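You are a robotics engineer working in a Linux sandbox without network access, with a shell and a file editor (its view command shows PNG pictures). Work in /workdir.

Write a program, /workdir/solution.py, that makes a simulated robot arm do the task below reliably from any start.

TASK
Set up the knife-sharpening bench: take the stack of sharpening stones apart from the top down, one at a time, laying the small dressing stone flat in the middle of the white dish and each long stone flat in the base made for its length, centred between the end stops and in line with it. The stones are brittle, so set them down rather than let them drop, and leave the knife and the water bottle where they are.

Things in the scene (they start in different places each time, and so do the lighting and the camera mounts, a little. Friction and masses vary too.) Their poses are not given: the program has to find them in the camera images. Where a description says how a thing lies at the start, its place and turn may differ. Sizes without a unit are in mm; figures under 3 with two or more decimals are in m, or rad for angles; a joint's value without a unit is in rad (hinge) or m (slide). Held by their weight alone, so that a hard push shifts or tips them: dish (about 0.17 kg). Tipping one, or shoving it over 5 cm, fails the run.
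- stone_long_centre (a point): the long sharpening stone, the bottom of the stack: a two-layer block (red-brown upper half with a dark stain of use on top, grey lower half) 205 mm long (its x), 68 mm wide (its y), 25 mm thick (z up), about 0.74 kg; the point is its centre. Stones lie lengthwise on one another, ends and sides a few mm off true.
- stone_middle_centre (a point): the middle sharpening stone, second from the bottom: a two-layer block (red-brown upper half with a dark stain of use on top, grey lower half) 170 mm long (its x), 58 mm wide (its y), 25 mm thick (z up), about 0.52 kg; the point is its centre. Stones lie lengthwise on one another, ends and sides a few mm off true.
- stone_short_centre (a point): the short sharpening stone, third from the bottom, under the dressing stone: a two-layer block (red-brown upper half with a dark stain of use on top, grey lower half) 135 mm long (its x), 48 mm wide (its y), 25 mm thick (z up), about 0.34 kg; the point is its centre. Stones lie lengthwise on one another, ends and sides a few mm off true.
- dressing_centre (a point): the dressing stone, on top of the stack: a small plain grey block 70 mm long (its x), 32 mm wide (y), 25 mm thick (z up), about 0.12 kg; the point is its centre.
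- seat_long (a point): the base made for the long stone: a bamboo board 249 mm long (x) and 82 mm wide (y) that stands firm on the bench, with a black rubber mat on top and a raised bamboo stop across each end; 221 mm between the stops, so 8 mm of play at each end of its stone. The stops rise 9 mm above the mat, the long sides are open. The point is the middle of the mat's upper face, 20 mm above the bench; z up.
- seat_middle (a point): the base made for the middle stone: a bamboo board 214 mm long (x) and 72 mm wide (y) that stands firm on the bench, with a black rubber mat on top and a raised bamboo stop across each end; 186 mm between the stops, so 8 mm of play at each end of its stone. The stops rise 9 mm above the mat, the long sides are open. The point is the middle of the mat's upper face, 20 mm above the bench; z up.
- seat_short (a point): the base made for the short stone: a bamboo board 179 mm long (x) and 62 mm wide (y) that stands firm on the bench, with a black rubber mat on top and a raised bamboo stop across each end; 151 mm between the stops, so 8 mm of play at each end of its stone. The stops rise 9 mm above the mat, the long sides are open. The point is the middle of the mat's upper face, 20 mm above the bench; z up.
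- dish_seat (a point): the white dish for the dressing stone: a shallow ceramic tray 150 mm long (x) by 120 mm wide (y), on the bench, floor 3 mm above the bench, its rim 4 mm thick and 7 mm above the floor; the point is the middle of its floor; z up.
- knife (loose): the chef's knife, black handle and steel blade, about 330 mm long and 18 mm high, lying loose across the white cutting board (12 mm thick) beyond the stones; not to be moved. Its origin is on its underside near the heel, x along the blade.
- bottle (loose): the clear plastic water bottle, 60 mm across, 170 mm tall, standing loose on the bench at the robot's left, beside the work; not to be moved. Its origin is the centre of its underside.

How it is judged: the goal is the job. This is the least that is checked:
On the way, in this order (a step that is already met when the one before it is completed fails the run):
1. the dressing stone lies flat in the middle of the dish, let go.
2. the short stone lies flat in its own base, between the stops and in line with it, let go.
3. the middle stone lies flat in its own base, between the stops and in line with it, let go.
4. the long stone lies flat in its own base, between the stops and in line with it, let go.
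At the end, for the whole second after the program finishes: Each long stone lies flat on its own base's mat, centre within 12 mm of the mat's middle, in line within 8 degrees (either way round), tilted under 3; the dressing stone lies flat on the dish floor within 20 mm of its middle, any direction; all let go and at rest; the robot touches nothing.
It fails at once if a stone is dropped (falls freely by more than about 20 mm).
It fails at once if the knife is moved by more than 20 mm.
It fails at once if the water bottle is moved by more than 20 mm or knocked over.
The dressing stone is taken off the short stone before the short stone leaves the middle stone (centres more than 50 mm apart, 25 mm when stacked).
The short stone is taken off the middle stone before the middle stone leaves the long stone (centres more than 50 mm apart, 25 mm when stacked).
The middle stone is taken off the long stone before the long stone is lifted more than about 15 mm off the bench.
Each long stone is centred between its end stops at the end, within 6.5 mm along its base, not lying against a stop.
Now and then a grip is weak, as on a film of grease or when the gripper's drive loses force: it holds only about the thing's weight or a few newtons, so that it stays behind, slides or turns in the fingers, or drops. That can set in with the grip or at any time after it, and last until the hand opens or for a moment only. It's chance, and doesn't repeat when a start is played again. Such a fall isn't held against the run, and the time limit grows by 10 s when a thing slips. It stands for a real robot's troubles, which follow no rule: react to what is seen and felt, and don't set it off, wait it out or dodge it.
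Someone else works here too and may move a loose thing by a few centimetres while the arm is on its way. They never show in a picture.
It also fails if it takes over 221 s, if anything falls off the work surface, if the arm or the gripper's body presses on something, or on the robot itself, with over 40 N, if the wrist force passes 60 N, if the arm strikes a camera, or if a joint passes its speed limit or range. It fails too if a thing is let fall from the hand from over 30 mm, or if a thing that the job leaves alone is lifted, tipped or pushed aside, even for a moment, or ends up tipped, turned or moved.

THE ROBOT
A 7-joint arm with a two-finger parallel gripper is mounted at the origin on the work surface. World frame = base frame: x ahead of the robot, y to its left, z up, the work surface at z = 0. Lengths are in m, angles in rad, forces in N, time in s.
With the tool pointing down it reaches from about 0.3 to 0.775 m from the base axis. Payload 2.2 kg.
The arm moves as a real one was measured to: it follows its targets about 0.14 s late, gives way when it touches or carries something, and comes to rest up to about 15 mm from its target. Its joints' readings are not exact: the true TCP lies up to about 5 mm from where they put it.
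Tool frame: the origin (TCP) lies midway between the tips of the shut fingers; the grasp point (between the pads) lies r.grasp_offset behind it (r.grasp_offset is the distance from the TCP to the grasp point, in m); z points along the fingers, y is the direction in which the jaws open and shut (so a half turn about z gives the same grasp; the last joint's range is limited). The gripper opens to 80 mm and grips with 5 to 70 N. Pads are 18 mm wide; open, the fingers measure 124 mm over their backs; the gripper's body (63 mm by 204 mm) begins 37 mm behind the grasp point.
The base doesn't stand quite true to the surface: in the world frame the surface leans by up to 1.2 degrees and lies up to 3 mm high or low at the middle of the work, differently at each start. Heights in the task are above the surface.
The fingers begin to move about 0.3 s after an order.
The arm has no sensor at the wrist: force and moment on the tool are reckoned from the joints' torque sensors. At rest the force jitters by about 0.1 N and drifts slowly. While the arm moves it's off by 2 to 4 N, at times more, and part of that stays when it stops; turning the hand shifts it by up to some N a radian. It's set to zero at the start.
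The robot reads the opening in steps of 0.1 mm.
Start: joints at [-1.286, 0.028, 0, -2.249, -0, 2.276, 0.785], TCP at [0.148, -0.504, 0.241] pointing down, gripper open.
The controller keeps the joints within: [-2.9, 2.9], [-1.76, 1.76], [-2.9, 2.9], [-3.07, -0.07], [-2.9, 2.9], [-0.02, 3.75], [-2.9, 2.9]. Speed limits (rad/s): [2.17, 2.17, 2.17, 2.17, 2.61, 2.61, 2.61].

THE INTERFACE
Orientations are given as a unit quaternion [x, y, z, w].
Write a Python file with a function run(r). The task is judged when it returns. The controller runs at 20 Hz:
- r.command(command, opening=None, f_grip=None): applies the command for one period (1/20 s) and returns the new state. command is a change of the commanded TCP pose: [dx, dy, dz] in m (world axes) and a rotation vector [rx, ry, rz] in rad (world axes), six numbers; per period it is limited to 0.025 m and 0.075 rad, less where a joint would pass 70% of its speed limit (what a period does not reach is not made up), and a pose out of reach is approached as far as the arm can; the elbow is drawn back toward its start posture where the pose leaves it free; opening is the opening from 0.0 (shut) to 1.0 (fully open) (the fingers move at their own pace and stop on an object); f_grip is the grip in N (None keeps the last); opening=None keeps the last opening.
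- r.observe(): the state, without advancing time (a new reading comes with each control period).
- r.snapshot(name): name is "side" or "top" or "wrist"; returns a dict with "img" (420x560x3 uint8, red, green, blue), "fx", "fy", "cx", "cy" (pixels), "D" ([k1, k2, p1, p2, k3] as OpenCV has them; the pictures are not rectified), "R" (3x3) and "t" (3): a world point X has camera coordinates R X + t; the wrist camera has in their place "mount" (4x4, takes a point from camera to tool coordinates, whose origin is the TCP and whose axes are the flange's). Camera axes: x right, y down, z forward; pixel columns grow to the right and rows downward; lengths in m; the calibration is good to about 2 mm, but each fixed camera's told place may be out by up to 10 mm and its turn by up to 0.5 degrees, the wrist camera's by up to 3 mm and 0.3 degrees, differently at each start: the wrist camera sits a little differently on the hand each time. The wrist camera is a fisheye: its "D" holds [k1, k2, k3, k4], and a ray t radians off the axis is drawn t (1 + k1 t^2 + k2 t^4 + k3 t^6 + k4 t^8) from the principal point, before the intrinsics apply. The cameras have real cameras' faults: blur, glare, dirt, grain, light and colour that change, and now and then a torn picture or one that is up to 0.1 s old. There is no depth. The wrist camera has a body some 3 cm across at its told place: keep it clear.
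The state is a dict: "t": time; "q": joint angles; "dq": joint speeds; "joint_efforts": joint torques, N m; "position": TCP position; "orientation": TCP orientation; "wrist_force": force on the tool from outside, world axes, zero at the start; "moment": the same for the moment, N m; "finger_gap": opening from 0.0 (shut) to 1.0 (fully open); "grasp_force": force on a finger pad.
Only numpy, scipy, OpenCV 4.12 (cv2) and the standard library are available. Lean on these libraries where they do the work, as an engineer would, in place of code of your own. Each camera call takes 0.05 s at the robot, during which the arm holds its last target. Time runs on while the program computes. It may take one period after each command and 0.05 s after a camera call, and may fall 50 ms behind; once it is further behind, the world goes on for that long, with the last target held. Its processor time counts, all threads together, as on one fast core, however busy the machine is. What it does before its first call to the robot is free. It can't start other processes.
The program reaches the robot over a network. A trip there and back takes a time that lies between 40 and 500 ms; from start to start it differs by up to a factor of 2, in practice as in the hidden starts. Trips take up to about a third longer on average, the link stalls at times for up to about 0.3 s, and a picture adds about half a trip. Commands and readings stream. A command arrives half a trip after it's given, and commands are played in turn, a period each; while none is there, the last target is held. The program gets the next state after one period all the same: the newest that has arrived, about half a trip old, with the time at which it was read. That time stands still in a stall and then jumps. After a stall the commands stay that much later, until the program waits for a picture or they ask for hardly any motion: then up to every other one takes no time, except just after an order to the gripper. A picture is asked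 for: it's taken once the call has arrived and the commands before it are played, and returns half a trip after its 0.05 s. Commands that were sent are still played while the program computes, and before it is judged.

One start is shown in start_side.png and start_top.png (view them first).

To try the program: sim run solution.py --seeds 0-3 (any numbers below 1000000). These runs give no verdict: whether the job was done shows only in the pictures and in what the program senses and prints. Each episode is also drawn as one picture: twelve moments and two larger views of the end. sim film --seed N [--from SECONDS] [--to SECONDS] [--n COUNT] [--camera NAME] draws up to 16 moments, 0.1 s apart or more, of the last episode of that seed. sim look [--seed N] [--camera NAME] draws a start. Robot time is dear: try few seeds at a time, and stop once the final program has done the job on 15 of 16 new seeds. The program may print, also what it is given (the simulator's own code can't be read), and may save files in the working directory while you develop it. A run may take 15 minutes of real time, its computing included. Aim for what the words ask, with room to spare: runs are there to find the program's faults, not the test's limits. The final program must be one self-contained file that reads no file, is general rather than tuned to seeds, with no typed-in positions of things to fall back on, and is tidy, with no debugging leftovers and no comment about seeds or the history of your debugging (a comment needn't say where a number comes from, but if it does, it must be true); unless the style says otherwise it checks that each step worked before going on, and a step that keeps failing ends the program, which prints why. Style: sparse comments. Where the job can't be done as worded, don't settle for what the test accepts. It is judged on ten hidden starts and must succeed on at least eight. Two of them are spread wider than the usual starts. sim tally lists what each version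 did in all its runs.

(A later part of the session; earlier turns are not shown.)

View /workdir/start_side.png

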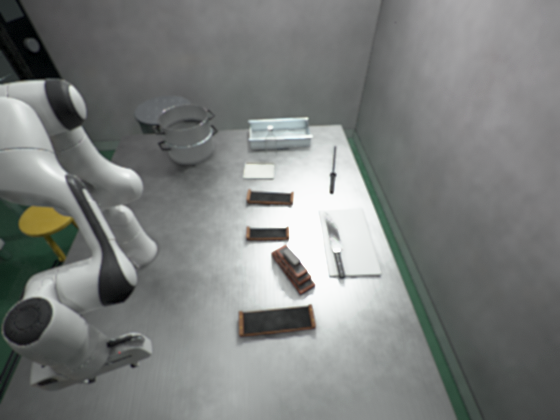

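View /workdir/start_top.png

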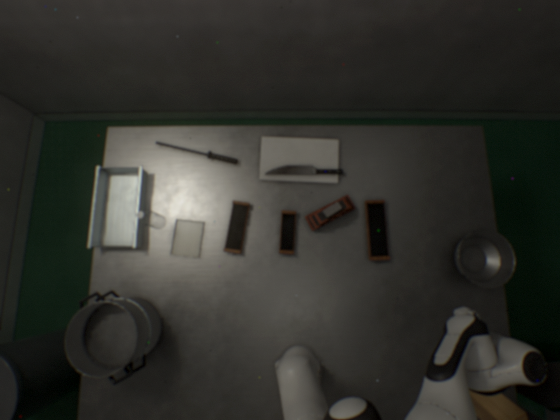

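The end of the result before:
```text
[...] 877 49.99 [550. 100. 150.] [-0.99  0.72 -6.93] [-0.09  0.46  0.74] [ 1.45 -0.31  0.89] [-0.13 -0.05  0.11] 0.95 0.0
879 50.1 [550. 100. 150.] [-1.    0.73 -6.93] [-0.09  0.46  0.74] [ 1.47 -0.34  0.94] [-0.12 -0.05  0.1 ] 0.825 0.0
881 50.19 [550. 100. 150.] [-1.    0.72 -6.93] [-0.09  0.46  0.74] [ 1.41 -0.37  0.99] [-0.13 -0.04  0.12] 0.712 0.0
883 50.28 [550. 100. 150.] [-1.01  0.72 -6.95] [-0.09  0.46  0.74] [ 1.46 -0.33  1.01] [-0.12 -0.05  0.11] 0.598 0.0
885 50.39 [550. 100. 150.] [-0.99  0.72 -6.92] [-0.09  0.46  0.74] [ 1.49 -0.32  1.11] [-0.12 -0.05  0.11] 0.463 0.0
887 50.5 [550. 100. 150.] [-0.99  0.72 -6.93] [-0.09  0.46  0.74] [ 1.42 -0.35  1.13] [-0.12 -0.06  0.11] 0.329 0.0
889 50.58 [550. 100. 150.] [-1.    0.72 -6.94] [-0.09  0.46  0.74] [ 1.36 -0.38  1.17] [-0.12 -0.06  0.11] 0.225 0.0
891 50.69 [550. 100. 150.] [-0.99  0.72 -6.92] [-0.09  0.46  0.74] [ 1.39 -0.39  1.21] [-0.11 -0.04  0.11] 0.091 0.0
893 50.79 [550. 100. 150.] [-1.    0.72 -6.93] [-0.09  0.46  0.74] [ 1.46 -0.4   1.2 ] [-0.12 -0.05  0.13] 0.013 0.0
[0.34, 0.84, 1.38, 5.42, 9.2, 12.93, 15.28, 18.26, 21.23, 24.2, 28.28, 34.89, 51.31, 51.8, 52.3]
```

```bash
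cd /workdir; cat > kin.py <<'E'
import numpy as np
from scipy.spatial.transform import Rotation as Rot
DH=[(0,.333,0),(0,0,-np.pi/2),(0,.316,np.pi/2),(.0825,0,np.pi/2),(-.0825,.384,-np.pi/2),(0,0,np.pi/2),(.088,0,np.pi/2)]
def fk(q,L=0.107+0.1122):
    T=np.eye(4); Z=[];O=[]
    for (a,d,al),t in zip(DH,q):
        ca,sa,c,s=np.cos(al),np.sin(al),np.cos(t),np.sin(t)
        T=T@np.array([[c,-s,0,a],[s*ca,c*ca,-sa,-d*sa],[s*sa,c*sa,ca,d*ca],[0,0,0,1]])
        Z.append(T[:3,2]);O.append(T[:3,3])
    E=np.eye(4);E[:3,:3]=Rot.from_euler('z',-np.pi/4).as_matrix();E[2,3]=L
    T=T@E;Z=np.array(Z);O=np.array(O)
    return T,np.vstack([np.cross(Z,T[:3,3]-O).T,Z.T])
E
python3 -c "
from kin import *
import pickle
np.set_printoptions(linewidth=200,suppress=True,precision=3)
log,sh=pickle.load(open('data/probe0.pkl','rb'))
for s in sh[3:13]:
  s=s['state'];T,J=fk(s['q']);print(s['q'],(T[:3,3]-s['position'])*1000,(Rot.from_matrix(T[:3,:3])*Rot.from_quat(s['orientation']).inv()).as_rotvec(degrees=True))
for i in range(180,900,6):
  p,q,s=log[i];T,J=fk(s['q'])
  e=np.r_[p-s['position'],(Rot.from_quat(q)*Rot.from_quat(s['orientation']).inv()).as_rotvec()]
  if i>540: print(i,s['q'],np.linalg.pinv(J)@e*1000)
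"
```

```text
[-0.781 -0.027  0.163 -2.296  0.     2.276  0.48 ] [-0. -0. -0.] [-0.  0.  0.]
[-0.211 -0.177  0.205 -2.464  0.063  2.275  0.723] [-0. -0. -0.] [ 0. -0.  0.]
[ 0.359  0.049  0.225 -2.207 -0.001  2.262  1.363] [ 0. -0. -0.] [-0. -0.  0.]
[ 0.44   0.336  0.099 -2.103 -0.046  2.431  1.363] [ 0. -0.  0.] [0. 0. 0.]
[ 0.249  0.192 -0.048 -2.329 -0.011  2.506  1.002] [ 0. -0. -0.] [0. 0. 0.]
[-0.074  0.171 -0.116 -2.36   0.015  2.518  0.588] [-0. -0.  0.] [0. 0. 0.]
[-0.424  0.324 -0.112 -2.117  0.046  2.443  0.225] [-0. -0. -0.] [-0.  0.  0.]
[-0.361  0.324  0.097 -2.125 -0.044  2.443 -0.637] [ 0. -0.  0.] [ 0. -0.  0.]
[ 0.226  0.288 -0.049 -2.184  0.01   2.461  2.138] [ 0. -0. -0.] [0. 0. 0.]
[ 0.204  0.288 -0.023 -2.184  0.01   2.463  2.147] [ 0. -0. -0.] [0. 0. 0.]
546 [ 0.191  0.288 -0.05  -2.184  0.009  2.46   1.894] [ 39.959 -16.704 -11.043  -5.119  18.833  -1.247 188.96 ]
552 [ 0.211  0.288 -0.05  -2.184  0.01   2.46   2.023] [ 23.84  -14.508  -5.974  -1.702  15.598  -2.398 116.818]
558 [ 0.222  0.288 -0.05  -2.184  0.01   2.461  2.102] [  8.569 -14.21   -0.822  -1.315  12.548  -2.393  47.355]
564 [ 0.226  0.288 -0.05  -2.184  0.01   2.461  2.133] [  2.679 -14.264   1.894  -1.91   11.003  -2.192  17.704]
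570 [ 0.226  0.288 -0.05  -2.184  0.01   2.461  2.136] [  2.282 -14.276   2.312  -1.978  10.814  -2.165  14.831]
576 [ 0.226  0.288 -0.049 -2.184  0.01   2.461  2.138] [  1.435 -14.208   1.959  -1.982  10.435  -2.064  12.731]
582 [ 0.226  0.288 -0.049 -2.184  0.01   2.461  2.138] [  1.38  -11.816   2.036  -2.267  10.593   0.593  12.622]
588 [ 0.226  0.288 -0.049 -2.184  0.01   2.461  2.139] [  0.93  -10.339   1.779  -2.442  10.529   2.256  11.975]
594 [ 0.226  0.288 -0.047 -2.184  0.01   2.461  2.14 ] [  0.271 -10.346   1.272  -2.452  10.241   1.857  11.092]
600 [ 0.226  0.288 -0.046 -2.184  0.01   2.461  2.141] [ -0.296 -10.286   0.843  -2.465   9.977   1.862  10.285]
606 [ 0.226  0.288 -0.045 -2.184  0.01   2.461  2.142] [-0.86  -7.901  0.549 -2.746  9.921  4.544  9.43 ]
612 [ 0.226  0.288 -0.045 -2.184  0.01   2.461  2.143] [-1.343 -6.434  0.234 -2.938  9.786  5.949  8.757]
618 [ 0.224  0.288 -0.043 -2.184  0.01   2.462  2.143] [-1.231 -6.461 -0.055 -2.952  9.025  5.437  8.955]
624 [ 0.221  0.288 -0.04  -2.184  0.01   2.462  2.143] [-0.92  -6.388 -0.289 -2.938  8.128  5.427  9.41 ]
630 [ 0.22   0.288 -0.038 -2.184  0.01   2.462  2.143] [-0.802 -4.054 -0.475 -3.248  7.544  8.084  9.609]
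636 [ 0.218  0.288 -0.037 -2.184  0.01   2.462  2.144] [-0.639 -2.579 -0.639 -3.425  6.958  9.517  9.85 ]
642 [ 0.216  0.288 -0.035 -2.184  0.01   2.463  2.144] [-0.442 -2.582 -0.836 -3.429  6.288  8.975 10.146]
648 [ 0.215  0.288 -0.034 -2.184  0.01   2.463  2.144] [-0.286 -2.669 -1.002 -3.431  5.737  8.798 10.38 ]
654 [ 0.214  0.288 -0.032 -2.184  0.01   2.463  2.144] [-0.114 -5.082 -1.214 -3.145  5.119  6.135 10.665]
660 [ 0.212  0.288 -0.031 -2.184  0.01   2.463  2.144] [ 0.034 -6.565 -1.368 -2.97   4.623  4.499 10.887]
666 [ 0.212  0.288 -0.03  -2.184  0.01   2.463  2.144] [ 0.119 -6.57  -1.485 -2.976  4.267  4.489 11.021]
672 [ 0.211  0.288 -0.03  -2.184  0.01   2.463  2.144] [ 0.228 -6.653 -1.573 -2.977  3.919  4.402 11.152]
678 [ 0.21   0.288 -0.029 -2.184  0.01   2.463  2.145] [ 0.347 -9.031 -1.725 -2.672  3.498  1.76  11.373]
684 [ 0.209  0.288 -0.028 -2.184  0.01   2.463  2.145] [  0.434 -10.522  -1.837  -2.52    3.169   0.102  11.516]
690 [ 0.209  0.288 -0.027 -2.184  0.01   2.463  2.145] [  0.505 -10.527  -1.896  -2.515   2.94    0.104  11.602]
696 [ 0.208  0.288 -0.027 -2.184  0.01   2.463  2.145] [  0.557 -10.607  -1.962  -2.508   2.735   0.03   11.689]
702 [ 0.208  0.288 -0.026 -2.184  0.01   2.463  2.145] [  0.635 -12.988  -2.085  -2.22    2.43   -2.648  11.857]
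708 [ 0.207  0.288 -0.026 -2.184  0.01   2.463  2.145] [  0.702 -14.475  -2.159  -2.041   2.202  -4.308  11.963]
714 [ 0.207  0.288 -0.026 -2.184  0.01   2.463  2.145] [  0.743 -14.484  -2.202  -2.041   2.05   -4.298  12.015]
720 [ 0.207  0.288 -0.025 -2.184  0.01   2.463  2.145] [  0.781 -14.578  -2.236  -2.186   1.928  -4.236  12.069]
726 [ 0.206  0.288 -0.025 -2.184  0.01   2.463  2.145] [  1.138 -17.411  -2.188  -6.597   1.671  -2.662  12.598]
732 [ 0.206  0.288 -0.025 -2.184  0.01   2.463  2.145] [  1.26  -19.171  -2.216  -9.357   1.49   -1.672  12.764]
738 [ 0.206  0.288 -0.024 -2.184  0.01   2.463  2.146] [  1.021 -19.194  -2.383  -9.355   1.379  -1.678  12.379]
744 [ 0.206  0.288 -0.024 -2.184  0.01   2.463  2.146] [  0.985 -19.275  -2.423  -9.496   1.343  -1.618  12.34 ]
750 [ 0.206  0.288 -0.024 -2.184  0.01   2.463  2.146] [  1.34  -22.13   -2.347 -13.932   1.142  -0.031  12.853]
756 [ 0.206  0.288 -0.024 -2.184  0.01   2.463  2.146] [  1.463 -23.902  -2.351 -16.675   1.002   0.949  13.006]
762 [ 0.206  0.288 -0.023 -2.184  0.01   2.463  2.146] [  1.232 -23.89   -2.511 -16.672   0.899   0.945  12.639]
768 [ 0.206  0.288 -0.023 -2.184  0.01   2.463  2.146] [  1.199 -24.004  -2.533 -16.83    0.872   1.004  12.568]
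774 [ 0.206  0.288 -0.023 -2.184  0.01   2.463  2.146] [  1.5   -26.836  -2.456 -21.252   0.762   2.573  13.032]
780 [ 0.206  0.288 -0.023 -2.184  0.01   2.463  2.147] [  1.614 -28.598  -2.444 -23.987   0.674   3.549  13.183]
786 [ 0.206  0.288 -0.023 -2.184  0.01   2.463  2.147] [  1.397 -28.593  -2.592 -23.986   0.577   3.567  12.832]
792 [ 0.206  0.288 -0.023 -2.184  0.01   2.463  2.147] [  1.35  -28.506  -2.623 -23.854   0.549   3.511  12.747]
798 [ 0.206  0.288 -0.023 -2.184  0.01   2.463  2.147] [  1.024 -25.681  -2.716 -19.445   0.665   1.938  12.258]
804 [ 0.206  0.288 -0.023 -2.184  0.01   2.463  2.147] [  0.847 -23.903  -2.764 -16.671   0.722   0.959  11.981]
810 [ 0.205  0.288 -0.023 -2.184  0.01   2.463  2.147] [  1.053 -23.899  -2.595 -16.679   0.669   0.957  12.022]
816 [ 0.205  0.288 -0.023 -2.184  0.01   2.463  2.147] [  1.094 -23.81   -2.568 -16.537   0.649   0.904  12.042]
822 [ 0.205  0.288 -0.023 -2.184  0.01   2.463  2.147] [  0.772 -20.965  -2.663 -12.111   0.765  -0.669  11.571]
828 [ 0.205  0.288 -0.023 -2.184  0.01   2.463  2.147] [  0.641 -19.194  -2.671  -9.375   0.806  -1.67   11.29 ]
834 [ 0.205  0.288 -0.023 -2.184  0.01   2.463  2.147] [  0.854 -19.196  -2.501  -9.377   0.74   -1.663  11.332]
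840 [ 0.205  0.288 -0.023 -2.184  0.01   2.463  2.147] [  0.892 -19.096  -2.469  -9.222   0.726  -1.719  11.335]
846 [ 0.205  0.288 -0.023 -2.184  0.01   2.463  2.147] [  0.564 -16.264  -2.565  -4.81    0.849  -3.289  10.859]
852 [ 0.205  0.288 -0.023 -2.184  0.01   2.463  2.147] [  0.429 -14.506  -2.572  -2.053   0.903  -4.28   10.581]
858 [ 0.204  0.288 -0.023 -2.184  0.01   2.463  2.147] [  0.66  -14.499  -2.399  -2.06    0.812  -4.286  10.636]
864 [ 0.204  0.288 -0.023 -2.184  0.01   2.463  2.147] [  0.69  -14.49   -2.373  -2.048   0.817  -4.277  10.656]
870 [ 0.204  0.288 -0.023 -2.184  0.01   2.463  2.147] [  0.681 -14.481  -2.374  -2.052   0.826  -4.284  10.644]
876 [ 0.204  0.288 -0.023 -2.184  0.01   2.463  2.147] [  0.694 -14.5    -2.368  -2.039   0.804  -4.289  10.631]
882 [ 0.204  0.288 -0.023 -2.184  0.01   2.463  2.147] [  0.691 -14.504  -2.374  -2.057   0.807  -4.291  10.645]
888 [ 0.204  0.288 -0.023 -2.184  0.01   2.463  2.147] [  0.682 -14.493  -2.378  -2.048   0.819  -4.289  10.648]
Traceback (most recent call last):
  File "<string>", line 9, in <module>
    p,q,s=log[i];T,J=fk(s['q'])
          ~~~^^^
IndexError: list index out of range
```

```bash
cd /workdir; cat > probe2.py <<'E'
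import numpy as np, pickle, time, os
from scipy.spatial.transform import Rotation as Rot
DH=[(0,.333,0),(0,0,-np.pi/2),(0,.316,np.pi/2),(.0825,0,np.pi/2),(-.0825,.384,-np.pi/2),(0,0,np.pi/2),(.088,0,np.pi/2)]
def jac(q,L=0.107+0.1122):
    T=np.eye(4); Z=[];O=[]
    for (a,d,al),t in zip(DH,q):
        ca,sa,c,s=np.cos(al),np.sin(al),np.cos(t),np.sin(t)
        T=T@np.array([[c,-s,0,a],[s*ca,c*ca,-sa,-d*sa],[s*sa,c*sa,ca,d*ca],[0,0,0,1]])
        Z.append(T[:3,2]);O.append(T[:3,3])
    Z=np.array(Z);O=np.array(O)
    return np.vstack([np.cross(Z,T[:3,3]+L*T[:3,2]-O).T,Z.T])
def run(r):
    log=[]; shots=[]
    s=r.observe()
    tp=np.array(s['position']); tR=Rot.from_quat(s['orientation'])
    def snap(n):
        d=r.snapshot(n); d['name']=n; d['state']=r.observe(); shots.append(d); return d
    snap('top')
    def step(c,**k):
        nonlocal tp,tR,s
        tp=tp+c[:3]; tR=Rot.from_rotvec(c[3:])*tR
        s=r.command(c,**k); log.append((tp.copy(),tR.as_quat(),s)); return s
    def go(p,yaw,v=0.2,hold=20):
        R=Rot.from_euler('z',yaw)*Rot.from_euler('x',np.pi)
        d=np.array(p)-tp; w=(R*tR.inv()).as_rotvec()
        n=int(max(np.linalg.norm(d)/v,np.linalg.norm(w)/0.7,0.4)*1.5*20)
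        u=np.linspace(0,1,n+1); u=u*u*(3-2*u)
        for du in np.diff(u): step(np.r_[d*du,w*du])
        for i in range(hold): step(np.zeros(6))
    for p,y in [((.42,-.3,.25),-.3),((.45,0,.25),0),((.45,.3,.25),0)]:
        go(p,y); snap('wrist')
    for p,y in [((.5,.2,.17),0.3),((.62,-.25,.16),-.8)]:
        go(p,y,hold=60); snap('wrist')
        J=jac(s['q'])
        for j in range(7):
            for sg,n in ((1,20),(0,14),(-1,40),(0,14),(1,20)):
                for i in range(n): step(J[:,j]*sg*0.002)
    k=len([f for f in os.listdir('data') if f.startswith('probe')])
    pickle.dump((log,shots),open(f'data/probe{k}.pkl','wb'))
E
sim run probe2.py --seeds 3; python3 -c "
from kin import *
import pickle
np.set_printoptions(linewidth=200,suppress=True,precision=1)
log,sh=pickle.load(open('data/probe2.pkl','rb'))
n=len(log)
i0=n-7*108
print(log[i0][2]['q'])
for j in range(7):
 print('joint',j+1)
 for i in range(i0+j*108,i0+j*108+108,6):
  p,q,s=log[i];T,J=fk(s['q'])
  e=np.r_[p-s['position'],(Rot.from_quat(q)*Rot.from_quat(s['orientation']).inv()).as_rotvec()]
  print(i,(s['q']-log[i0][2]['q'])*1000,np.linalg.pinv(J)@e*1000,s['wrist_force'])
"
```

```text
seed 3: ran (101.39 s)
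  peaks (forces smoothed over 0.04 s; joint_speed as a share of its limit): {'wrist_N': 0.95, 'joint_speed': 0.28}; upsets: ['dish was moved 25 mm at 9.5 s']
seed 3 drawn, picture: /workdir/pics/film_3_3.png
1 run
[-0.3  0.5 -0.1 -1.7  0.1  2.3  1.2]
joint 1
1165 [0. 0. 0. 0. 0. 0. 0.] [  2.8   6.2  -5.4  20.5  -5.2 -17.2  12.4] [-0.6 -0.3 -0.6]
1171 [-0.1  0.   0.2  0.  -0.   0.   0.1] [ 10.9   6.   -1.   20.4  -8.2 -17.1  14.2] [-0.6 -0.6 -0.7]
1177 [-0.1 -0.   4.1  0.1 -2.7  0.   1.1] [ 16.7   5.9   2.   20.4 -10.3 -17.   16.1] [-1.3  0.1 -0.5]
1183 [ -0.1  -0.   18.4   0.6 -10.1  -0.    5.8] [ 17.    6.2   0.9  21.  -11.7 -17.1  16.7] [-0.7 -0.8 -1.4]
1189 [ -0.1   0.   28.8   1.1 -15.2   0.    8. ] [ 13.    6.4  -2.6  21.  -11.1 -17.3  17.3] [-0.7 -0.8 -0.1]
1195 [ -0.1   0.   40.3   1.6 -20.5   0.   10.6] [  7.    6.3  -7.4  20.6 -10.3 -17.3  17.3] [-0.2 -0.5 -1.4]
1201 [ -0.1   0.   41.5   1.7 -22.    0.   11. ] [  2.1   5.9  -9.8  19.8  -8.  -17.1  16.3] [-1.2 -0.3 -1.5]
1207 [ -0.1   0.   41.5   1.7 -23.    0.   11.7] [ -6.3   5.2 -13.9  18.5  -4.3 -16.7  14. ] [-1.4 -0.6 -2.1]
1213 [ -3.3   0.   41.5   1.7 -23.   -0.   14.7] [-12.6   4.6 -16.6  17.5  -2.4 -16.4   9.9] [ 0.4 -0.1 -1.3]
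1219 [-16.3   0.   41.5   1.7 -23.    0.   14.8] [-11.9   4.6 -16.2  17.6  -2.7 -16.5  10.1] [ 0.4  0.2 -0.7]
1225 [-27.2   0.   41.    1.7 -23.    0.   14.7] [-12.4   4.9 -16.3  18.1  -2.3 -16.7   9.9] [-0.8  0.5 -0.7]
1231 [-37.5   0.   39.4   1.7 -23.   -0.   14.7] [-12.9   5.5 -15.9  19.   -1.4 -17.    9.4] [ 0.2  0.3 -1.4]
1237 [-48.4   0.   37.9   1.7 -23.    0.   14.7] [-13.1   6.4 -15.4  20.4  -0.7 -17.6   9.1] [-0.2  0.6 -1.2]
1243 [-57.5   0.   36.8   1.7 -23.    0.   14.7] [ -7.9   6.9 -12.2  21.2  -2.2 -17.9  10. ] [ 0.1  0.3 -1.2]
1249 [-68.    0.   35.8   1.9 -23.   -0.   14.8] [ -0.4   7.1  -7.7  21.5  -4.5 -17.9  11.5] [-1.1 -0.6 -1.1]
1255 [-70.7   0.   35.8   2.  -23.    0.   14.7] [  5.5   6.6  -4.5  20.7  -6.7 -17.6  12.9] [-1.   0.6 -1.3]
1261 [-70.7  -0.   35.8   2.  -23.   -0.   14.7] [ 13.6   5.7  -0.1  19.2  -9.7 -16.9  14.7] [-1.4  0.5 -1. ]
1267 [-70.7   0.   39.4   2.  -23.3   0.   14.7] [ 20.3   4.8   2.2  17.9 -13.5 -16.2  17.1] [-0.1 -0.4 -0.5]
joint 2
1273 [-70.7   0.   51.7   2.  -27.2   0.   14.8] [ 21.6   6.6  -0.2  17.6 -16.4 -16.   21.2] [-0.6 -0.8 -0.9]
1279 [-70.6   0.   62.5   2.  -31.2   0.   15.1] [ 16.9  18.7  -6.   18.1 -17.1 -16.2  23.7] [-0.8 -1.7 -0.9]
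1285 [-65.5   0.3  67.    2.  -33.8  -1.2  17. ] [ 11.3  30.5  -9.9  18.3 -16.1 -15.1  22.6] [-0.4 -0.8 -0.8]
1291 [-65.2  10.   67.    2.  -34.7  -2.4  17.2] [ 11.3  33.3 -10.3  19.2 -16.  -14.2  22.9] [-0.2  0.   0. ]
1297 [-65.2  23.1  67.    2.  -35.6  -2.4  17.6] [ 11.1  22.7 -10.1  20.  -15.1 -14.5  22.6] [-0.8  0.1 -0.8]
1303 [-65.2  34.9  67.    2.  -36.5  -2.4  18.1] [ 10.9  11.1  -9.8  20.2 -14.1 -14.7  22.1] [ 0.  -0.7 -0.7]
1309 [-65.2  37.4  67.    2.  -36.6  -2.4  18.2] [ 10.6   2.   -9.6  19.5 -13.5 -14.5  21.8] [-0.3 -1.4 -0.4]
1315 [-65.2  37.4  67.    2.  -36.6  -2.4  18.2] [ 10.2 -10.9  -9.   18.1 -12.6 -14.1  21.2] [ 0.  -1.4 -0.7]
1321 [-65.2  37.4  67.    7.5 -36.6  -2.4  18.2] [  9.8 -23.5  -8.6  11.5 -11.7 -13.7  20.7] [-0.6  0.6 -1.5]
1327 [-65.2  37.4  67.   18.6 -36.6  -2.4  18.2] [  9.4 -35.5  -8.1   0.1 -10.8 -13.3  20.1] [-0.9 -0.2 -2.3]
1333 [-65.2  31.2  67.   23.2 -36.6  -2.4  18.2] [  9.  -41.   -7.6  -4.4 -10.1 -13.3  19.7] [-0.8 -0.2 -1.1]
1339 [-65.1  17.3  67.   23.3 -36.6  -2.4  18.2] [  8.5 -38.3  -7.   -3.4  -9.4 -13.6  19.3] [-1.4  0.7 -1.7]
1345 [-65.2   6.   67.   23.3 -36.6  -2.4  18.2] [  8.1 -37.9  -6.5  -2.1  -8.7 -13.9  18.9] [ 0.   0.3 -1.6]
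1351 [-65.2  -5.5  67.   23.9 -36.6  -2.4  18.2] [  8.  -27.7  -6.4  -1.5  -8.8 -14.3  18.9] [-0.3 -0.9 -2.1]
1357 [-65.2 -16.1  67.   24.7 -36.6  -2.4  18.2] [  8.  -16.6  -6.3  -1.6  -9.  -14.6  19. ] [-0.9 -0.5 -1.2]
1363 [-65.2 -17.5  67.   24.7 -36.6  -2.4  18.2] [  8.2  -9.7  -6.6  -2.1  -9.5 -14.5  19.3] [-0.7  0.2 -1.3]
1369 [-65.2 -17.5  67.   24.7 -36.6  -2.4  18.2] [  8.5   1.3  -7.   -3.3 -10.5 -14.3  19.8] [-0.9 -0.1 -0.8]
1375 [-65.2 -17.5  67.   24.7 -36.6  -6.7  18.2] [  8.9  12.4  -7.5  -4.4 -11.4  -9.8  20.2] [-0.5 -0.2 -0.7]
joint 3
1381 [-65.2 -13.2  67.   24.4 -36.6 -11.9  18.2] [  9.9  17.6  -6.7  -4.7 -11.5  -4.4  20.2] [-0.2  0.  -0.1]
1387 [-65.2   1.3  67.   24.2 -36.6 -11.9  18.2] [14.5  4.1  0.1 -4.  -7.9 -4.5 18. ] [ 0.5 -1.2 -1. ]
1393 [-65.    9.6  69.2  24.2 -36.6 -11.9  18.2] [18.  -3.7  5.7 -3.9 -5.1 -4.5 16.3] [-1.  -1.6 -0.6]
1399 [-59.6   9.8  76.7  24.1 -36.6 -11.9  18.2] [16.  -2.9  6.3 -3.  -2.6 -4.7 14.7] [-0.7 -0.7 -0.5]
1405 [-54.4   9.8  83.   24.1 -36.6 -11.9  18.2] [10.9 -2.4  1.9 -2.3 -2.5 -4.9 14.7] [-0.5 -1.1 -1.6]
1411 [-49.3   9.8  88.2  24.2 -36.6 -11.9  18.2] [ 5.6 -2.3 -3.  -2.1 -2.7 -5.  14.8] [ 0.  -0.7 -1.3]
1417 [-48.4   9.8  88.3  24.1 -36.6 -11.9  18.2] [ 2.7 -2.9 -6.8 -2.6 -4.1 -4.9 15.7] [-0.2 -1.6 -0.5]
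1423 [-48.4   9.8  88.3  24.2 -36.6 -11.9  18.2] [ -1.7  -4.1 -13.7  -3.7  -7.3  -4.6  17.8] [-0.2 -1.7 -0.2]
1429 [-48.4   9.8  84.9  24.2 -36.6 -11.9  18.2] [ -5.   -5.1 -18.7  -4.5  -9.6  -4.4  19.2] [ 0.2 -0.6 -2.2]
1435 [-48.4   9.8  73.1  24.1 -36.6 -11.9  18.4] [ -5.1  -5.5 -18.8  -4.5  -9.6  -4.4  19. ] [-0.8  0.2 -0.9]
1441 [-48.4   9.8  62.8  24.2 -36.6 -11.9  19.9] [ -5.9  -5.6 -19.5  -4.2 -10.2  -4.5  17.9] [-1.3  0.  -0.7]
1447 [-49.6   9.8  53.1  24.2 -36.6 -11.9  21.5] [ -6.2  -5.4 -20.1  -3.5 -11.2  -4.6  17. ] [-0.5  0.2 -0.6]
1453 [-54.8   9.8  46.7  24.2 -36.6 -11.9  22.2] [ -4.9  -5.  -21.3  -2.4 -14.1  -4.8  18.1] [ 0.5 -0.2 -1.5]
1459 [-60.4   9.8  41.   24.2 -39.4 -11.9  24.2] [ -0.8  -4.5 -15.9  -1.5 -12.3  -5.   16.7] [-0.3  0.5 -1.4]
1465 [-65.7   9.8  36.6  24.1 -42.9 -11.9  26.2] [  3.3  -4.3 -10.1  -1.2  -9.8  -5.1  15.3] [-0.2  0.1 -1.3]
1471 [-67.    9.8  36.5  24.1 -44.  -11.9  27.2] [ 6.  -4.5 -5.6 -1.7 -7.7 -5.  13.7] [ 0.2  0.1 -0.9]
1477 [-67.    9.8  36.5  24.2 -44.8 -11.9  27.7] [10.2 -4.9  1.6 -3.  -4.  -4.7 11.2] [ 0.1 -0.1 -1.1]
1483 [-67.    9.8  40.5  24.1 -44.8 -11.9  27.7] [13.2 -5.2  6.2 -3.9 -1.8 -4.6  9.8] [-0.3 -0.6 -1.1]
joint 4
1489 [-67.    9.8  51.8  24.2 -44.8 -11.9  27.7] [12.7 -5.   5.5 -2.1 -2.3 -4.5 10.1] [-1.  -1.  -1.4]
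1495 [-67.    9.8  62.8  24.2 -44.8 -11.9  27.8] [ 8.8 -4.6 -0.6 10.5 -5.2 -4.7 11.8] [-1.2 -0.4 -1.4]
1501 [-67.    9.8  69.8  24.2 -44.8 -11.9  27.7] [ 6.4 -4.3 -4.5 22.9 -7.2 -4.7 12.9] [-1.6 -0.9 -1.2]
1507 [-67.    9.8  69.7  29.8 -44.8 -11.9  27.7] [ 6.6 -3.8 -4.3 29.8 -7.2 -4.8 12.8] [-1.7 -0.3 -1.1]
1513 [-67.    9.8  69.8  41.7 -44.8 -11.9  27.7] [ 6.6 -3.1 -4.3 20.7 -7.3 -4.9 12.8] [-1.2  0.2 -0.7]
1519 [-67.    9.8  69.8  53.3 -44.8 -11.9  27.7] [ 6.6 -2.7 -4.4  9.5 -7.3 -4.9 12.8] [-0.6  0.1 -1.3]
1525 [-67.    9.8  69.8  54.4 -44.8 -11.9  27.7] [ 6.5 -3.2 -4.5  2.  -7.3 -4.8 12.8] [-0.4 -0.5 -1.8]
1531 [-67.    9.8  69.8  54.4 -44.8 -11.9  27.7] [  6.4  -4.   -4.7 -11.   -7.3  -4.8  13. ] [-0.4 -0.6 -1.9]
1537 [-67.    9.8  69.8  54.4 -44.8 -11.9  27.7] [  6.2  -5.   -4.9 -24.   -7.4  -4.7  13.1] [-0.4 -0.7 -1.8]
1543 [-67.   10.3  69.8  47.5 -44.8 -12.4  27.7] [  6.   -5.9  -5.1 -29.6  -7.4  -4.1  13.2] [-0.1 -0.6 -1.9]
1549 [-67.   10.7  69.8  34.7 -44.8 -12.4  27.7] [  5.9  -6.3  -5.3 -28.9  -7.3  -4.   13.3] [-0.4 -1.2 -1.2]
1555 [-67.   10.7  69.8  23.4 -44.8 -12.4  27.7] [  5.7  -6.1  -5.5 -29.4  -7.3  -4.   13.4] [-0.6 -1.  -0.1]
1561 [-67.   10.7  69.8  11.1 -44.8 -12.4  27.7] [  5.5  -5.6  -5.6 -28.6  -7.2  -4.   13.5] [-0.3 -0.1 -1.3]
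1567 [-67.   10.7  69.8  -1.2 -44.8 -12.4  27.7] [  5.5  -5.1  -5.7 -17.9  -7.2  -4.   13.6] [-0.4 -0.3 -0.4]
1573 [-67.   10.9  69.8 -11.8 -44.8 -12.4  27.7] [ 5.5 -5.1 -5.6 -7.  -7.1 -3.9 13.5] [-0.2  0.2 -0.8]
1579 [-67.   10.9  69.8 -12.9 -44.8 -12.4  27.7] [ 5.5 -5.4 -5.5 -0.3 -7.1 -3.9 13.5] [-0.5 -0.1 -0.6]
1585 [-67.   10.9  69.8 -12.9 -44.8 -12.4  27.7] [ 5.7 -6.  -5.3 11.1 -7.1 -4.  13.4] [-0.5 -0.1 -0.5]
1591 [-67.   10.9  69.8 -12.9 -44.8 -12.4  27.7] [ 5.9 -6.7 -5.1 22.5 -7.1 -4.  13.3] [-0.6  0.  -0.7]
joint 5
1597 [-67.   10.9  69.8  -5.2 -44.8 -12.4  27.7] [ 5.5 -6.7 -4.3 24.8 -5.4 -4.  13.4] [-0.9  0.  -2.3]
1603 [-67.   10.9  69.8   4.7 -44.8 -12.4  27.7] [ 2.5 -6.2 -1.  15.3  4.2 -3.8 14.7] [-1.7 -0.8 -2.5]
1609 [-67.   10.9  69.8  14.9 -44.8 -12.4  27.7] [-0.4 -5.9  2.3  5.3 13.8 -3.5 16.3] [-0.2  0.8 -1. ]
1615 [-67.   10.9  69.8  15.4 -44.8 -12.4  27.7] [-3.4 -5.9  5.6  4.8 23.5 -3.2 17.7] [-0.6  0.7 -1.1]
1621 [-67.   10.9  70.2  15.4 -44.8 -12.4  31.1] [-4.5 -6.   6.5  4.7 24.6 -3.1 14.9] [-0.9 -0.2 -1.3]
1627 [-67.   10.9  71.6  15.4 -42.7 -12.4  36.3] [-5.3 -6.   6.   4.6 21.8 -3.  10.1] [-1.4 -0.5 -0.6]
1633 [-67.   10.9  72.3  15.4 -39.  -12.4  38. ] [-3.4 -6.   3.2  4.6 13.6 -3.1  7.5] [-1.9 -0.7 -1.3]
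1639 [-67.   10.9  72.4  15.4 -39.  -12.4  38.4] [-0.5 -6.  -0.2  4.8  3.8 -3.5  5.8] [-1.9 -0.6 -1.2]
1645 [-67.   10.9  72.4  15.4 -39.  -12.4  38.4] [ 2.5 -6.  -3.5  4.9 -5.8 -3.9  4.3] [-1.8 -0.6 -1.2]
1651 [-67.   10.9  72.4  15.4 -39.  -12.4  38.4] [  5.4  -5.9  -6.9   5.1 -15.5  -4.2   2.9] [-1.7 -0.5 -1.2]
1657 [-67.   10.9  72.4  15.4 -39.  -12.4  38.4] [  8.4  -5.9 -10.2   5.2 -25.2  -4.7   1.5] [-1.8 -0.4 -1.2]
1663 [-67.   10.9  72.4  15.4 -42.8 -12.4  38.4] [ 10.4  -5.9 -12.5   5.3 -31.8  -5.    0.4] [-1.2 -0.6 -1. ]
1669 [-67.   10.9  72.4  15.4 -52.  -12.4  38.4] [ 11.1  -5.9 -13.2   5.2 -33.9  -5.2  -0. ] [-0.6  0.  -0.4]
1675 [-67.   10.9  72.4  15.4 -61.8 -12.4  38.4] [  9.1  -5.9 -11.    5.1 -27.6  -5.1   0.8] [-0.4 -0.6 -1.6]
1681 [-66.9  10.9  71.8  15.4 -71.6 -12.4  38.4] [  6.9  -6.   -7.8   5.  -19.4  -5.    1.7] [-0.  -0.2 -1.3]
1687 [-66.1  10.9  70.7  15.4 -72.4 -12.4  38.4] [  5.   -5.9  -5.6   5.  -13.4  -4.9   2.2] [ 0.1  0.2 -1.7]
1693 [-65.4  10.9  70.   15.4 -72.4 -12.4  38.4] [ 1.8 -5.9 -2.1  5.  -3.3 -4.7  3.4] [ 0.1  0.4 -1.7]
1699 [-65.3  10.9  70.   15.4 -72.4 -12.4  38.4] [-1.2 -5.9  1.2  5.1  6.4 -4.5  4.9] [ 0.2  0.4 -1.7]
joint 6
1705 [-65.3  10.9  70.   15.4 -72.4 -12.4  38.4] [-3.6 -5.9  4.   5.1 14.4 -2.3  6.1] [ 0.   0.3 -1.7]
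1711 [-65.4  10.9  70.   15.4 -72.4 -12.4  38.4] [-3.5 -6.   3.7  5.1 13.9  9.7  6.5] [ 0.1  0.3 -1.8]
1717 [-65.3  10.9  70.   15.5 -71.7 -12.1  38.4] [-3.2 -6.   3.2  4.9 12.9 21.4  6.7] [ 0.2  0.5 -1.3]
1723 [-65.3  10.9  70.   15.8 -71.6  -2.8  38.4] [-3.1 -5.9  3.   4.7 12.4 24.2  7. ] [-0.9  0.7 -1. ]
1729 [-65.3  10.9  70.   15.8 -71.6   9.4  38.4] [-3.  -5.7  3.   4.8 12.3 14.   7. ] [-1.5  0.4 -1.5]
1735 [-65.3  10.9  70.   15.8 -71.6  21.6  38.4] [-3.  -5.5  3.   4.9 12.3  1.9  7. ] [-1.3  0.6 -0.6]
1741 [-65.4  10.9  70.   15.9 -71.7  24.1  38.4] [-3.  -5.6  3.1  4.8 12.5 -6.6  6.8] [-0.3 -0.4 -0.8]
1747 [-65.4  10.9  70.   15.9 -71.6  24.1  38.4] [ -3.1  -5.8   3.4   4.7  13.  -18.7   6.5] [-0.3 -0.4 -0.9]
1753 [-65.3  10.9  70.   15.8 -71.6  24.1  38.4] [ -3.3  -6.    3.6   4.6  13.4 -30.8   6.2] [-0.3 -0.4 -1. ]
1759 [-65.3  10.9  70.   15.9 -71.7  17.8  38.4] [ -3.4  -6.1   3.9   4.5  13.9 -36.5   5.9] [ 0.  -1.2 -1. ]
1765 [-65.4  10.9  70.   15.8 -71.6   5.6  38.4] [ -3.5  -6.    4.1   4.6  14.3 -36.3   5.6] [-0.4 -0.8 -2.4]
1771 [-65.3  10.9  70.   15.8 -71.7  -5.7  38.4] [ -3.7  -5.8   4.3   4.7  14.7 -36.9   5.3] [-0.2 -0.7 -1.4]
1777 [-65.4  10.9  70.   15.8 -71.5 -17.9  38.4] [ -3.8  -5.6   4.5   4.8  15.  -36.6   5. ] [ 0.2  0.1 -1.1]
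1783 [-65.4  10.9  70.   15.9 -71.2 -29.5  38.4] [ -3.7  -5.4   4.4   4.9  14.8 -26.9   4.9] [-0.6 -0.6 -1.4]
1789 [-65.4  10.9  70.   15.9 -70.9 -39.7  38.4] [ -3.7  -5.3   4.3   5.   14.5 -16.6   4.9] [-0.3 -1.  -0.7]
1795 [-65.3  10.9  70.   15.9 -70.8 -40.5  38.4] [-3.6 -5.5  4.2  4.9 14.3 -9.9  5.1] [-0.1 -1.4 -0.9]
1801 [-65.3  10.9  70.   15.8 -70.8 -40.6  38.4] [-3.5 -5.7  3.9  4.7 13.9  2.   5.4] [-0.2 -1.3 -0.9]
1807 [-65.3  10.9  70.   15.9 -70.8 -40.6  38.4] [-3.4 -6.   3.7  4.6 13.5 13.9  5.7] [-0.1 -1.4 -0.9]
joint 7
1813 [-65.3  10.9  70.   15.9 -70.9 -36.2  38.4] [-3.  -6.1  3.2  4.5 13.4 19.4  7.8] [-0.6 -0.4 -0.7]
1819 [-65.3  10.9  70.   15.8 -70.8 -25.1  38.4] [-1.3 -5.9  1.2  4.8 14.9  8.2 18.8] [-0.4  0.5 -0.2]
1825 [-65.4  10.9  70.   15.9 -70.7 -16.2  38.4] [ 0.6 -5.8 -0.9  4.9 16.2 -0.9 29.9] [-1.8 -0.4 -0.9]
1831 [-65.3  10.9  70.   15.9 -69.8 -15.9  45.9] [ 1.5 -5.7 -1.9  4.9 16.  -1.3 33.9] [-0.3 -0.1 -1. ]
1837 [-65.4  10.9  70.   15.9 -68.9 -15.9  57.1] [ 0.3 -5.8 -0.6  4.9 14.2 -1.2 25.3] [-1.3 -0.2 -1.1]
1843 [-65.4  10.9  70.   15.9 -68.2 -15.9  68.1] [-1.1 -5.8  1.1  4.8 12.3 -1.2 15.1] [ 0.5 -0.4 -0.7]
1849 [-65.3  10.9  70.   16.  -68.2 -15.9  70.4] [-2.4 -5.8  2.5  4.7 11.3 -1.1  7.3] [ 0.3 -0.7 -0.9]
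1855 [-65.3  10.9  70.   16.  -68.2 -15.9  70.7] [-4.2 -5.9  4.5  4.6  9.8 -0.8 -3.9] [ 0.2 -0.7 -0.9]
1861 [-65.4  10.9  70.   15.9 -68.2 -15.9  70.7] [ -5.9  -5.9   6.6   4.5   8.3  -0.6 -15. ] [ 0.1 -0.8 -0.9]
1867 [-65.3  10.9  70.   16.  -68.2 -15.9  70.7] [ -7.7  -6.    8.6   4.3   6.8  -0.5 -26.1] [ 0.2 -0.9 -0.8]
1873 [-65.4  10.9  70.   16.  -68.2 -15.8  69.3] [ -9.2  -6.   10.4   4.2   5.5  -0.3 -35.9] [-0.3 -1.  -1.4]
1879 [-65.3  10.9  70.1  16.  -68.2 -15.8  59.4] [ -9.6  -6.1  10.6   4.1   5.2  -0.3 -37.8] [-1.  -0.  -0.2]
1885 [-65.3  10.9  70.5  16.  -68.2 -15.7  48. ] [ -9.8  -6.1  10.5   4.    5.   -0.2 -38.2] [-0.  -0.2 -1.2]
1891 [-65.3  10.9  70.8  16.  -68.2 -15.6  36.4] [ -8.5  -6.1   8.7   4.1   6.   -0.3 -29.3] [ 0.1 -0.4 -2.3]
1897 [-65.3  10.9  71.1  15.9 -68.2 -15.6  26. ] [ -7.   -6.1   6.8   4.1   7.2  -0.4 -19.7] [-0.5 -0.2 -1.3]
1903 [-65.4  10.9  71.1  16.  -68.2 -15.6  24.4] [ -5.9  -6.1   5.5   4.2   8.1  -0.6 -12.6] [-0.5 -0.4 -1.9]
1909 [-65.3  10.9  71.1  16.  -68.2 -15.6  24.2] [-4.1 -6.   3.4  4.3  9.7 -0.7 -1.3] [-0.3 -0.4 -1.8]
1915 [-65.3  10.9  71.1  16.  -68.2 -15.6  24.2] [-2.4 -5.9  1.4  4.5 11.1 -0.9  9.7] [-0.4 -0.3 -1.8]
```

```bash
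cd /workdir; cat > ident.py <<'E'
from kin import *
import pickle
from scipy.optimize import least_squares
np.set_printoptions(linewidth=200,suppress=True,precision=3)
log,sh=pickle.load(open('data/probe2.pkl','rb'))
q0=np.array([-1.286,0.028,0,-2.249,0,2.276,0.785])
def cmds(k,log):
    qc=log[0][2]['q'].copy();out=[]
    for p,qq,s in log:
        T,J=fk(qc); qc=qc+k*(np.eye(7)-np.linalg.pinv(J)@J)@(q0-qc)
        for it in range(2):
            T,J=fk(qc);e=np.r_[p-T[:3,3],Rot.from_matrix(Rot.from_quat(qq).as_matrix()@T[:3,:3].T).as_rotvec()]
            qc=qc+np.linalg.pinv(J)@e
        out.append(qc)
    return np.array(out)
Q=np.array([l[2]['q'] for l in log]);DQ=np.array([l[2]['dq'] for l in log]);t=np.array([l[2]['t'] for l in log])
n=len(log)
idx=np.r_[np.arange(n-7*108,n)]
gaps=np.where(np.diff(t)>0.3)[0];print(gaps)
idx=np.r_[np.arange(gaps[-2]+15,gaps[-2]+7*108),np.arange(gaps[-1]+15,n-2)]
JJ={L:np.array([fk(q,L)[1] for q in Q[idx]]) for L in (0.107,0.2192)}
V=(Q[idx+1]-Q[idx-1])/np.maximum(t[idx+1]-t[idx-1],.05)[:,None]
mv=np.abs(V)>0.012
for k in (0.005,0.01,0.02,0.03,0.05,0.1):
  QC=cmds(k,log)
  for L in JJ:
   best=None
   for d in (6,7,8,9,10,11,12):
    E=QC[idx-d]-Q[idx];J=JJ[L]
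    def res(x):
        Kq=x[:7];Kx=np.r_[[750]*3,[x[7]]*3]
        tau=Kq*E+np.einsum('nij,i,nik,nk->nj',J,Kx,J,E)
        return ((tau-x[8:15]*np.sign(V)-x[15:22])/np.r_[2,2,2,2,1,1,.5])[mv]
    o=least_squares(res,np.r_[40,30,50,25,35,25,10,15,np.ones(7),np.zeros(7)],loss='soft_l1',f_scale=.1)
    if best is None or o.cost<best[0]: best=(o.cost,d,o.x)
   print(k,L,*best)
E
python3 ident.py
```

```text
[  70  135  199  279 1164]
0.005 0.107 22.448020488066483 11 [  -1.813 -178.593    1.447 1231.497   18.484   64.593   -2.788  -47.05     0.88    -0.279    0.586    8.788   -0.405    0.221   -0.825    0.772   -0.518    0.81     0.934   -3.362   -0.455   -0.429]
0.005 0.2192 28.590140025925052 11 [  -3.753 -174.811    3.702 1483.392   26.944   69.914   -4.062  -70.347    0.821   -0.356    0.551   10.641   -0.556    0.29    -1.235    0.908   -0.589    1.23     1.064   -4.813   -0.459   -0.632]
0.01 0.107 22.19908081256624 11 [  -1.902 -182.474    1.635 1188.989   19.064   73.759   -2.856  -49.01     0.887   -0.337    0.577    8.51    -0.433    0.272   -0.859    0.754   -0.698    0.847    0.828   -3.422   -0.553   -0.442]
0.01 0.2192 28.020600697217365 11 [  -3.539 -179.366    3.609 1436.824   27.386   78.697   -4.095  -72.162    0.818   -0.418    0.535   10.334   -0.586    0.34    -1.266    0.805   -0.768    1.169    0.921   -4.827   -0.554   -0.64 ]
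0.02 0.107 22.01128415723746 11 [  -1.945 -182.714    1.73  1165.48    19.708   82.563   -2.932  -50.914    0.896   -0.357    0.569    8.35    -0.458    0.32    -0.892    0.75    -0.784    0.876    0.824   -3.524   -0.649   -0.455]
0.02 0.2192 27.599559356337327 11 [  -3.467 -180.129    3.604 1417.083   27.923   86.167   -4.136  -73.753    0.814   -0.444    0.523   10.2     -0.61     0.381   -1.294    0.758   -0.852    1.156    0.916   -4.909   -0.635   -0.649]
0.03 0.107 21.943358782387243 11 [  -1.966 -182.175    1.762 1156.455   20.128   86.275   -2.964  -51.714    0.897   -0.36     0.567    8.288   -0.465    0.341   -0.906    0.756   -0.807    0.888    0.826   -3.603   -0.69    -0.461]
0.03 0.2192 27.472833378644488 11 [  -3.468 -179.781    3.617 1409.981   28.318   89.26    -4.155  -74.411    0.812   -0.449    0.52    10.151   -0.615    0.398   -1.305    0.754   -0.874    1.159    0.92    -4.985   -0.67    -0.653]
0.05 0.107 21.896594318771378 11 [  -1.983 -181.674    1.782 1151.777   20.411   88.553   -2.984  -52.202    0.895   -0.358    0.565    8.255   -0.467    0.353   -0.914    0.761   -0.814    0.897    0.831   -3.658   -0.715   -0.464]
0.05 0.2192 27.403590976775728 11 [  -3.477 -179.359    3.631 1406.641   28.583   91.213   -4.166  -74.82     0.811   -0.447    0.518   10.128   -0.615    0.409   -1.312    0.756   -0.881    1.165    0.927   -5.037   -0.692   -0.655]
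0.1 0.107 21.859627536358094 11 [  -1.992 -181.05     1.796 1150.768   20.495   89.497   -2.993  -52.408    0.891   -0.344    0.563    8.246   -0.466    0.359   -0.918    0.763   -0.799    0.904    0.838   -3.673   -0.725   -0.466]
0.1 0.2192 27.362239133807847 11 [  -3.482 -178.67     3.644 1406.582   28.645   92.025   -4.172  -74.99     0.811   -0.43     0.517   10.125   -0.613    0.414   -1.315    0.759   -0.86     1.172    0.937   -5.046   -0.701   -0.656]
```

```bash
cd /workdir; cat > ident2.py <<'E'
exec(open('ident.py').read().split("JJ={")[0])
import sys
segs=[np.arange(gaps[-2]+2,gaps[-1]),np.arange(gaps[-1]+2,n-2)]
N=min(map(len,segs));segs=np.array([s[:N] for s in segs])
def fit(k,L,d):
    QC=cmds(k,log)
    J=np.array([[fk(q,L)[1] for q in Q[s]] for s in segs])
    A=np.einsum('snij,snik->snjk',J[:,:,:3],J[:,:,:3]);B=np.einsum('snij,snik->snjk',J[:,:,3:],J[:,:,3:])
    def sim(X):
        Kq=np.exp(X[:,:7]);kx=750;kr=np.exp(X[:,7]);F=X[:,None,8:15];b=X[:,None,15:22];tc=np.exp(X[:,22])[:,None,None,None]
        q=np.repeat(Q[segs[:,0]][None],len(X),0);out=[]
        for i in range(N):
            K=Kq[:,None,:,None]*np.eye(7)+kx*A[None,:,i]+kr[:,None,None,None]*B[None,:,i]
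            tau=np.einsum('psjk,psk->psj',K,QC[segs[:,i]-d]-q)+b
            M=K*(1+tc/.05);dq=np.zeros_like(q)
            for it in range(6):
              for j in range(7):
                r=tau[...,j]-(M[...,j,:]*dq).sum(-1)+M[...,j,j]*dq[...,j]
                dq[...,j]=np.sign(r)*np.maximum(abs(r)-F[...,j],0)/M[...,j,j]
            q=q+dq;out.append(q)
        return (np.array(out).transpose(1,2,0,3)-Q[segs]).reshape(len(X),-1)*1000
    def jac(x):
        R=sim(np.vstack([x,x+np.eye(len(x))*1e-3]));return (R[1:]-R[0]).T/1e-3
    x0=np.r_[np.log([40,30,50,25,35,25,10,15]),1,1.2,1,1.2,.6,.5,.4,np.zeros(7),np.log(.1)]
    o=least_squares(lambda x:sim(x[None])[0],x0,jac,max_nfev=14)
    x=o.x;print(k,L,d,'rms',np.sqrt(np.mean(o.fun**2)),np.exp(x[:8]),x[8:15],x[15:22],np.exp(x[22]),np.sqrt((o.fun.reshape(-1,7)**2).mean(0)),flush=True)
fit(float(sys.argv[1]),float(sys.argv[2]),int(sys.argv[3]))
E
export OMP_NUM_THREADS=1; time (for a in "0.02 0.107 10" "0.05 0.107 10" "0.02 0.2192 10" "0.01 0.107 10"; do python3 ident2.py $a & done; wait)
```

```text
[  70  135  199  279 1164]
0.05 0.107 10 rms 40.85709082353805 [ 4.004 28.366 21.031 24.985 22.31  24.635  7.343 33.726] [ 5.346  1.512 -0.488  0.963  0.859  0.48   0.236] [ 6.001 -0.327 -5.843 -0.278  2.849  0.261 -2.152] 0.35594225977971705 [52.527 31.847 70.582  7.493 41.944  9.183 32.097]
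[  70  135  199  279 1164]
0.02 0.2192 10 rms 38.320102317321485 [ 9.532 25.9    8.977 24.655 22.183 24.699  9.699 35.957] [ 6.348  1.633 -0.646  0.917  0.716  0.422  0.267] [ 5.272 -0.547 -5.2   -0.341  3.17   0.262 -2.122] 0.30083063340286814 [51.089 28.611 61.612 12.049 44.668  7.312 29.333]
[  70  135  199  279 1164]
0.01 0.107 10 rms 18.8708422076656 [    0.517   353.813     5.662    77.352   219.996    79.373     0.804 13056.917] [ 4.929  1.941 -1.718  1.11   1.978  0.444  3.593] [ 13.017  -6.212  -0.969  -1.181   7.209   0.174 -15.073] 0.11480069843205518 [14.135 30.796 14.151 13.527 24.601 16.391  9.351]
[  70  135  199  279 1164]
0.02 0.107 10 rms 33.542658289396236 [  0.161   2.584   0.115 363.938  11.552  64.212  20.986  22.719] [11.085  3.364 -0.296  2.383  1.288  0.552  0.255] [ 2.744 -6.382  1.297  3.175  2.739  2.789 -2.608] 0.13252611917888188 [51.081 15.453 56.997  5.73  35.956  6.87  20.156]

real	0m18.229s
user	1m2.103s
sys	0m1.332s
```

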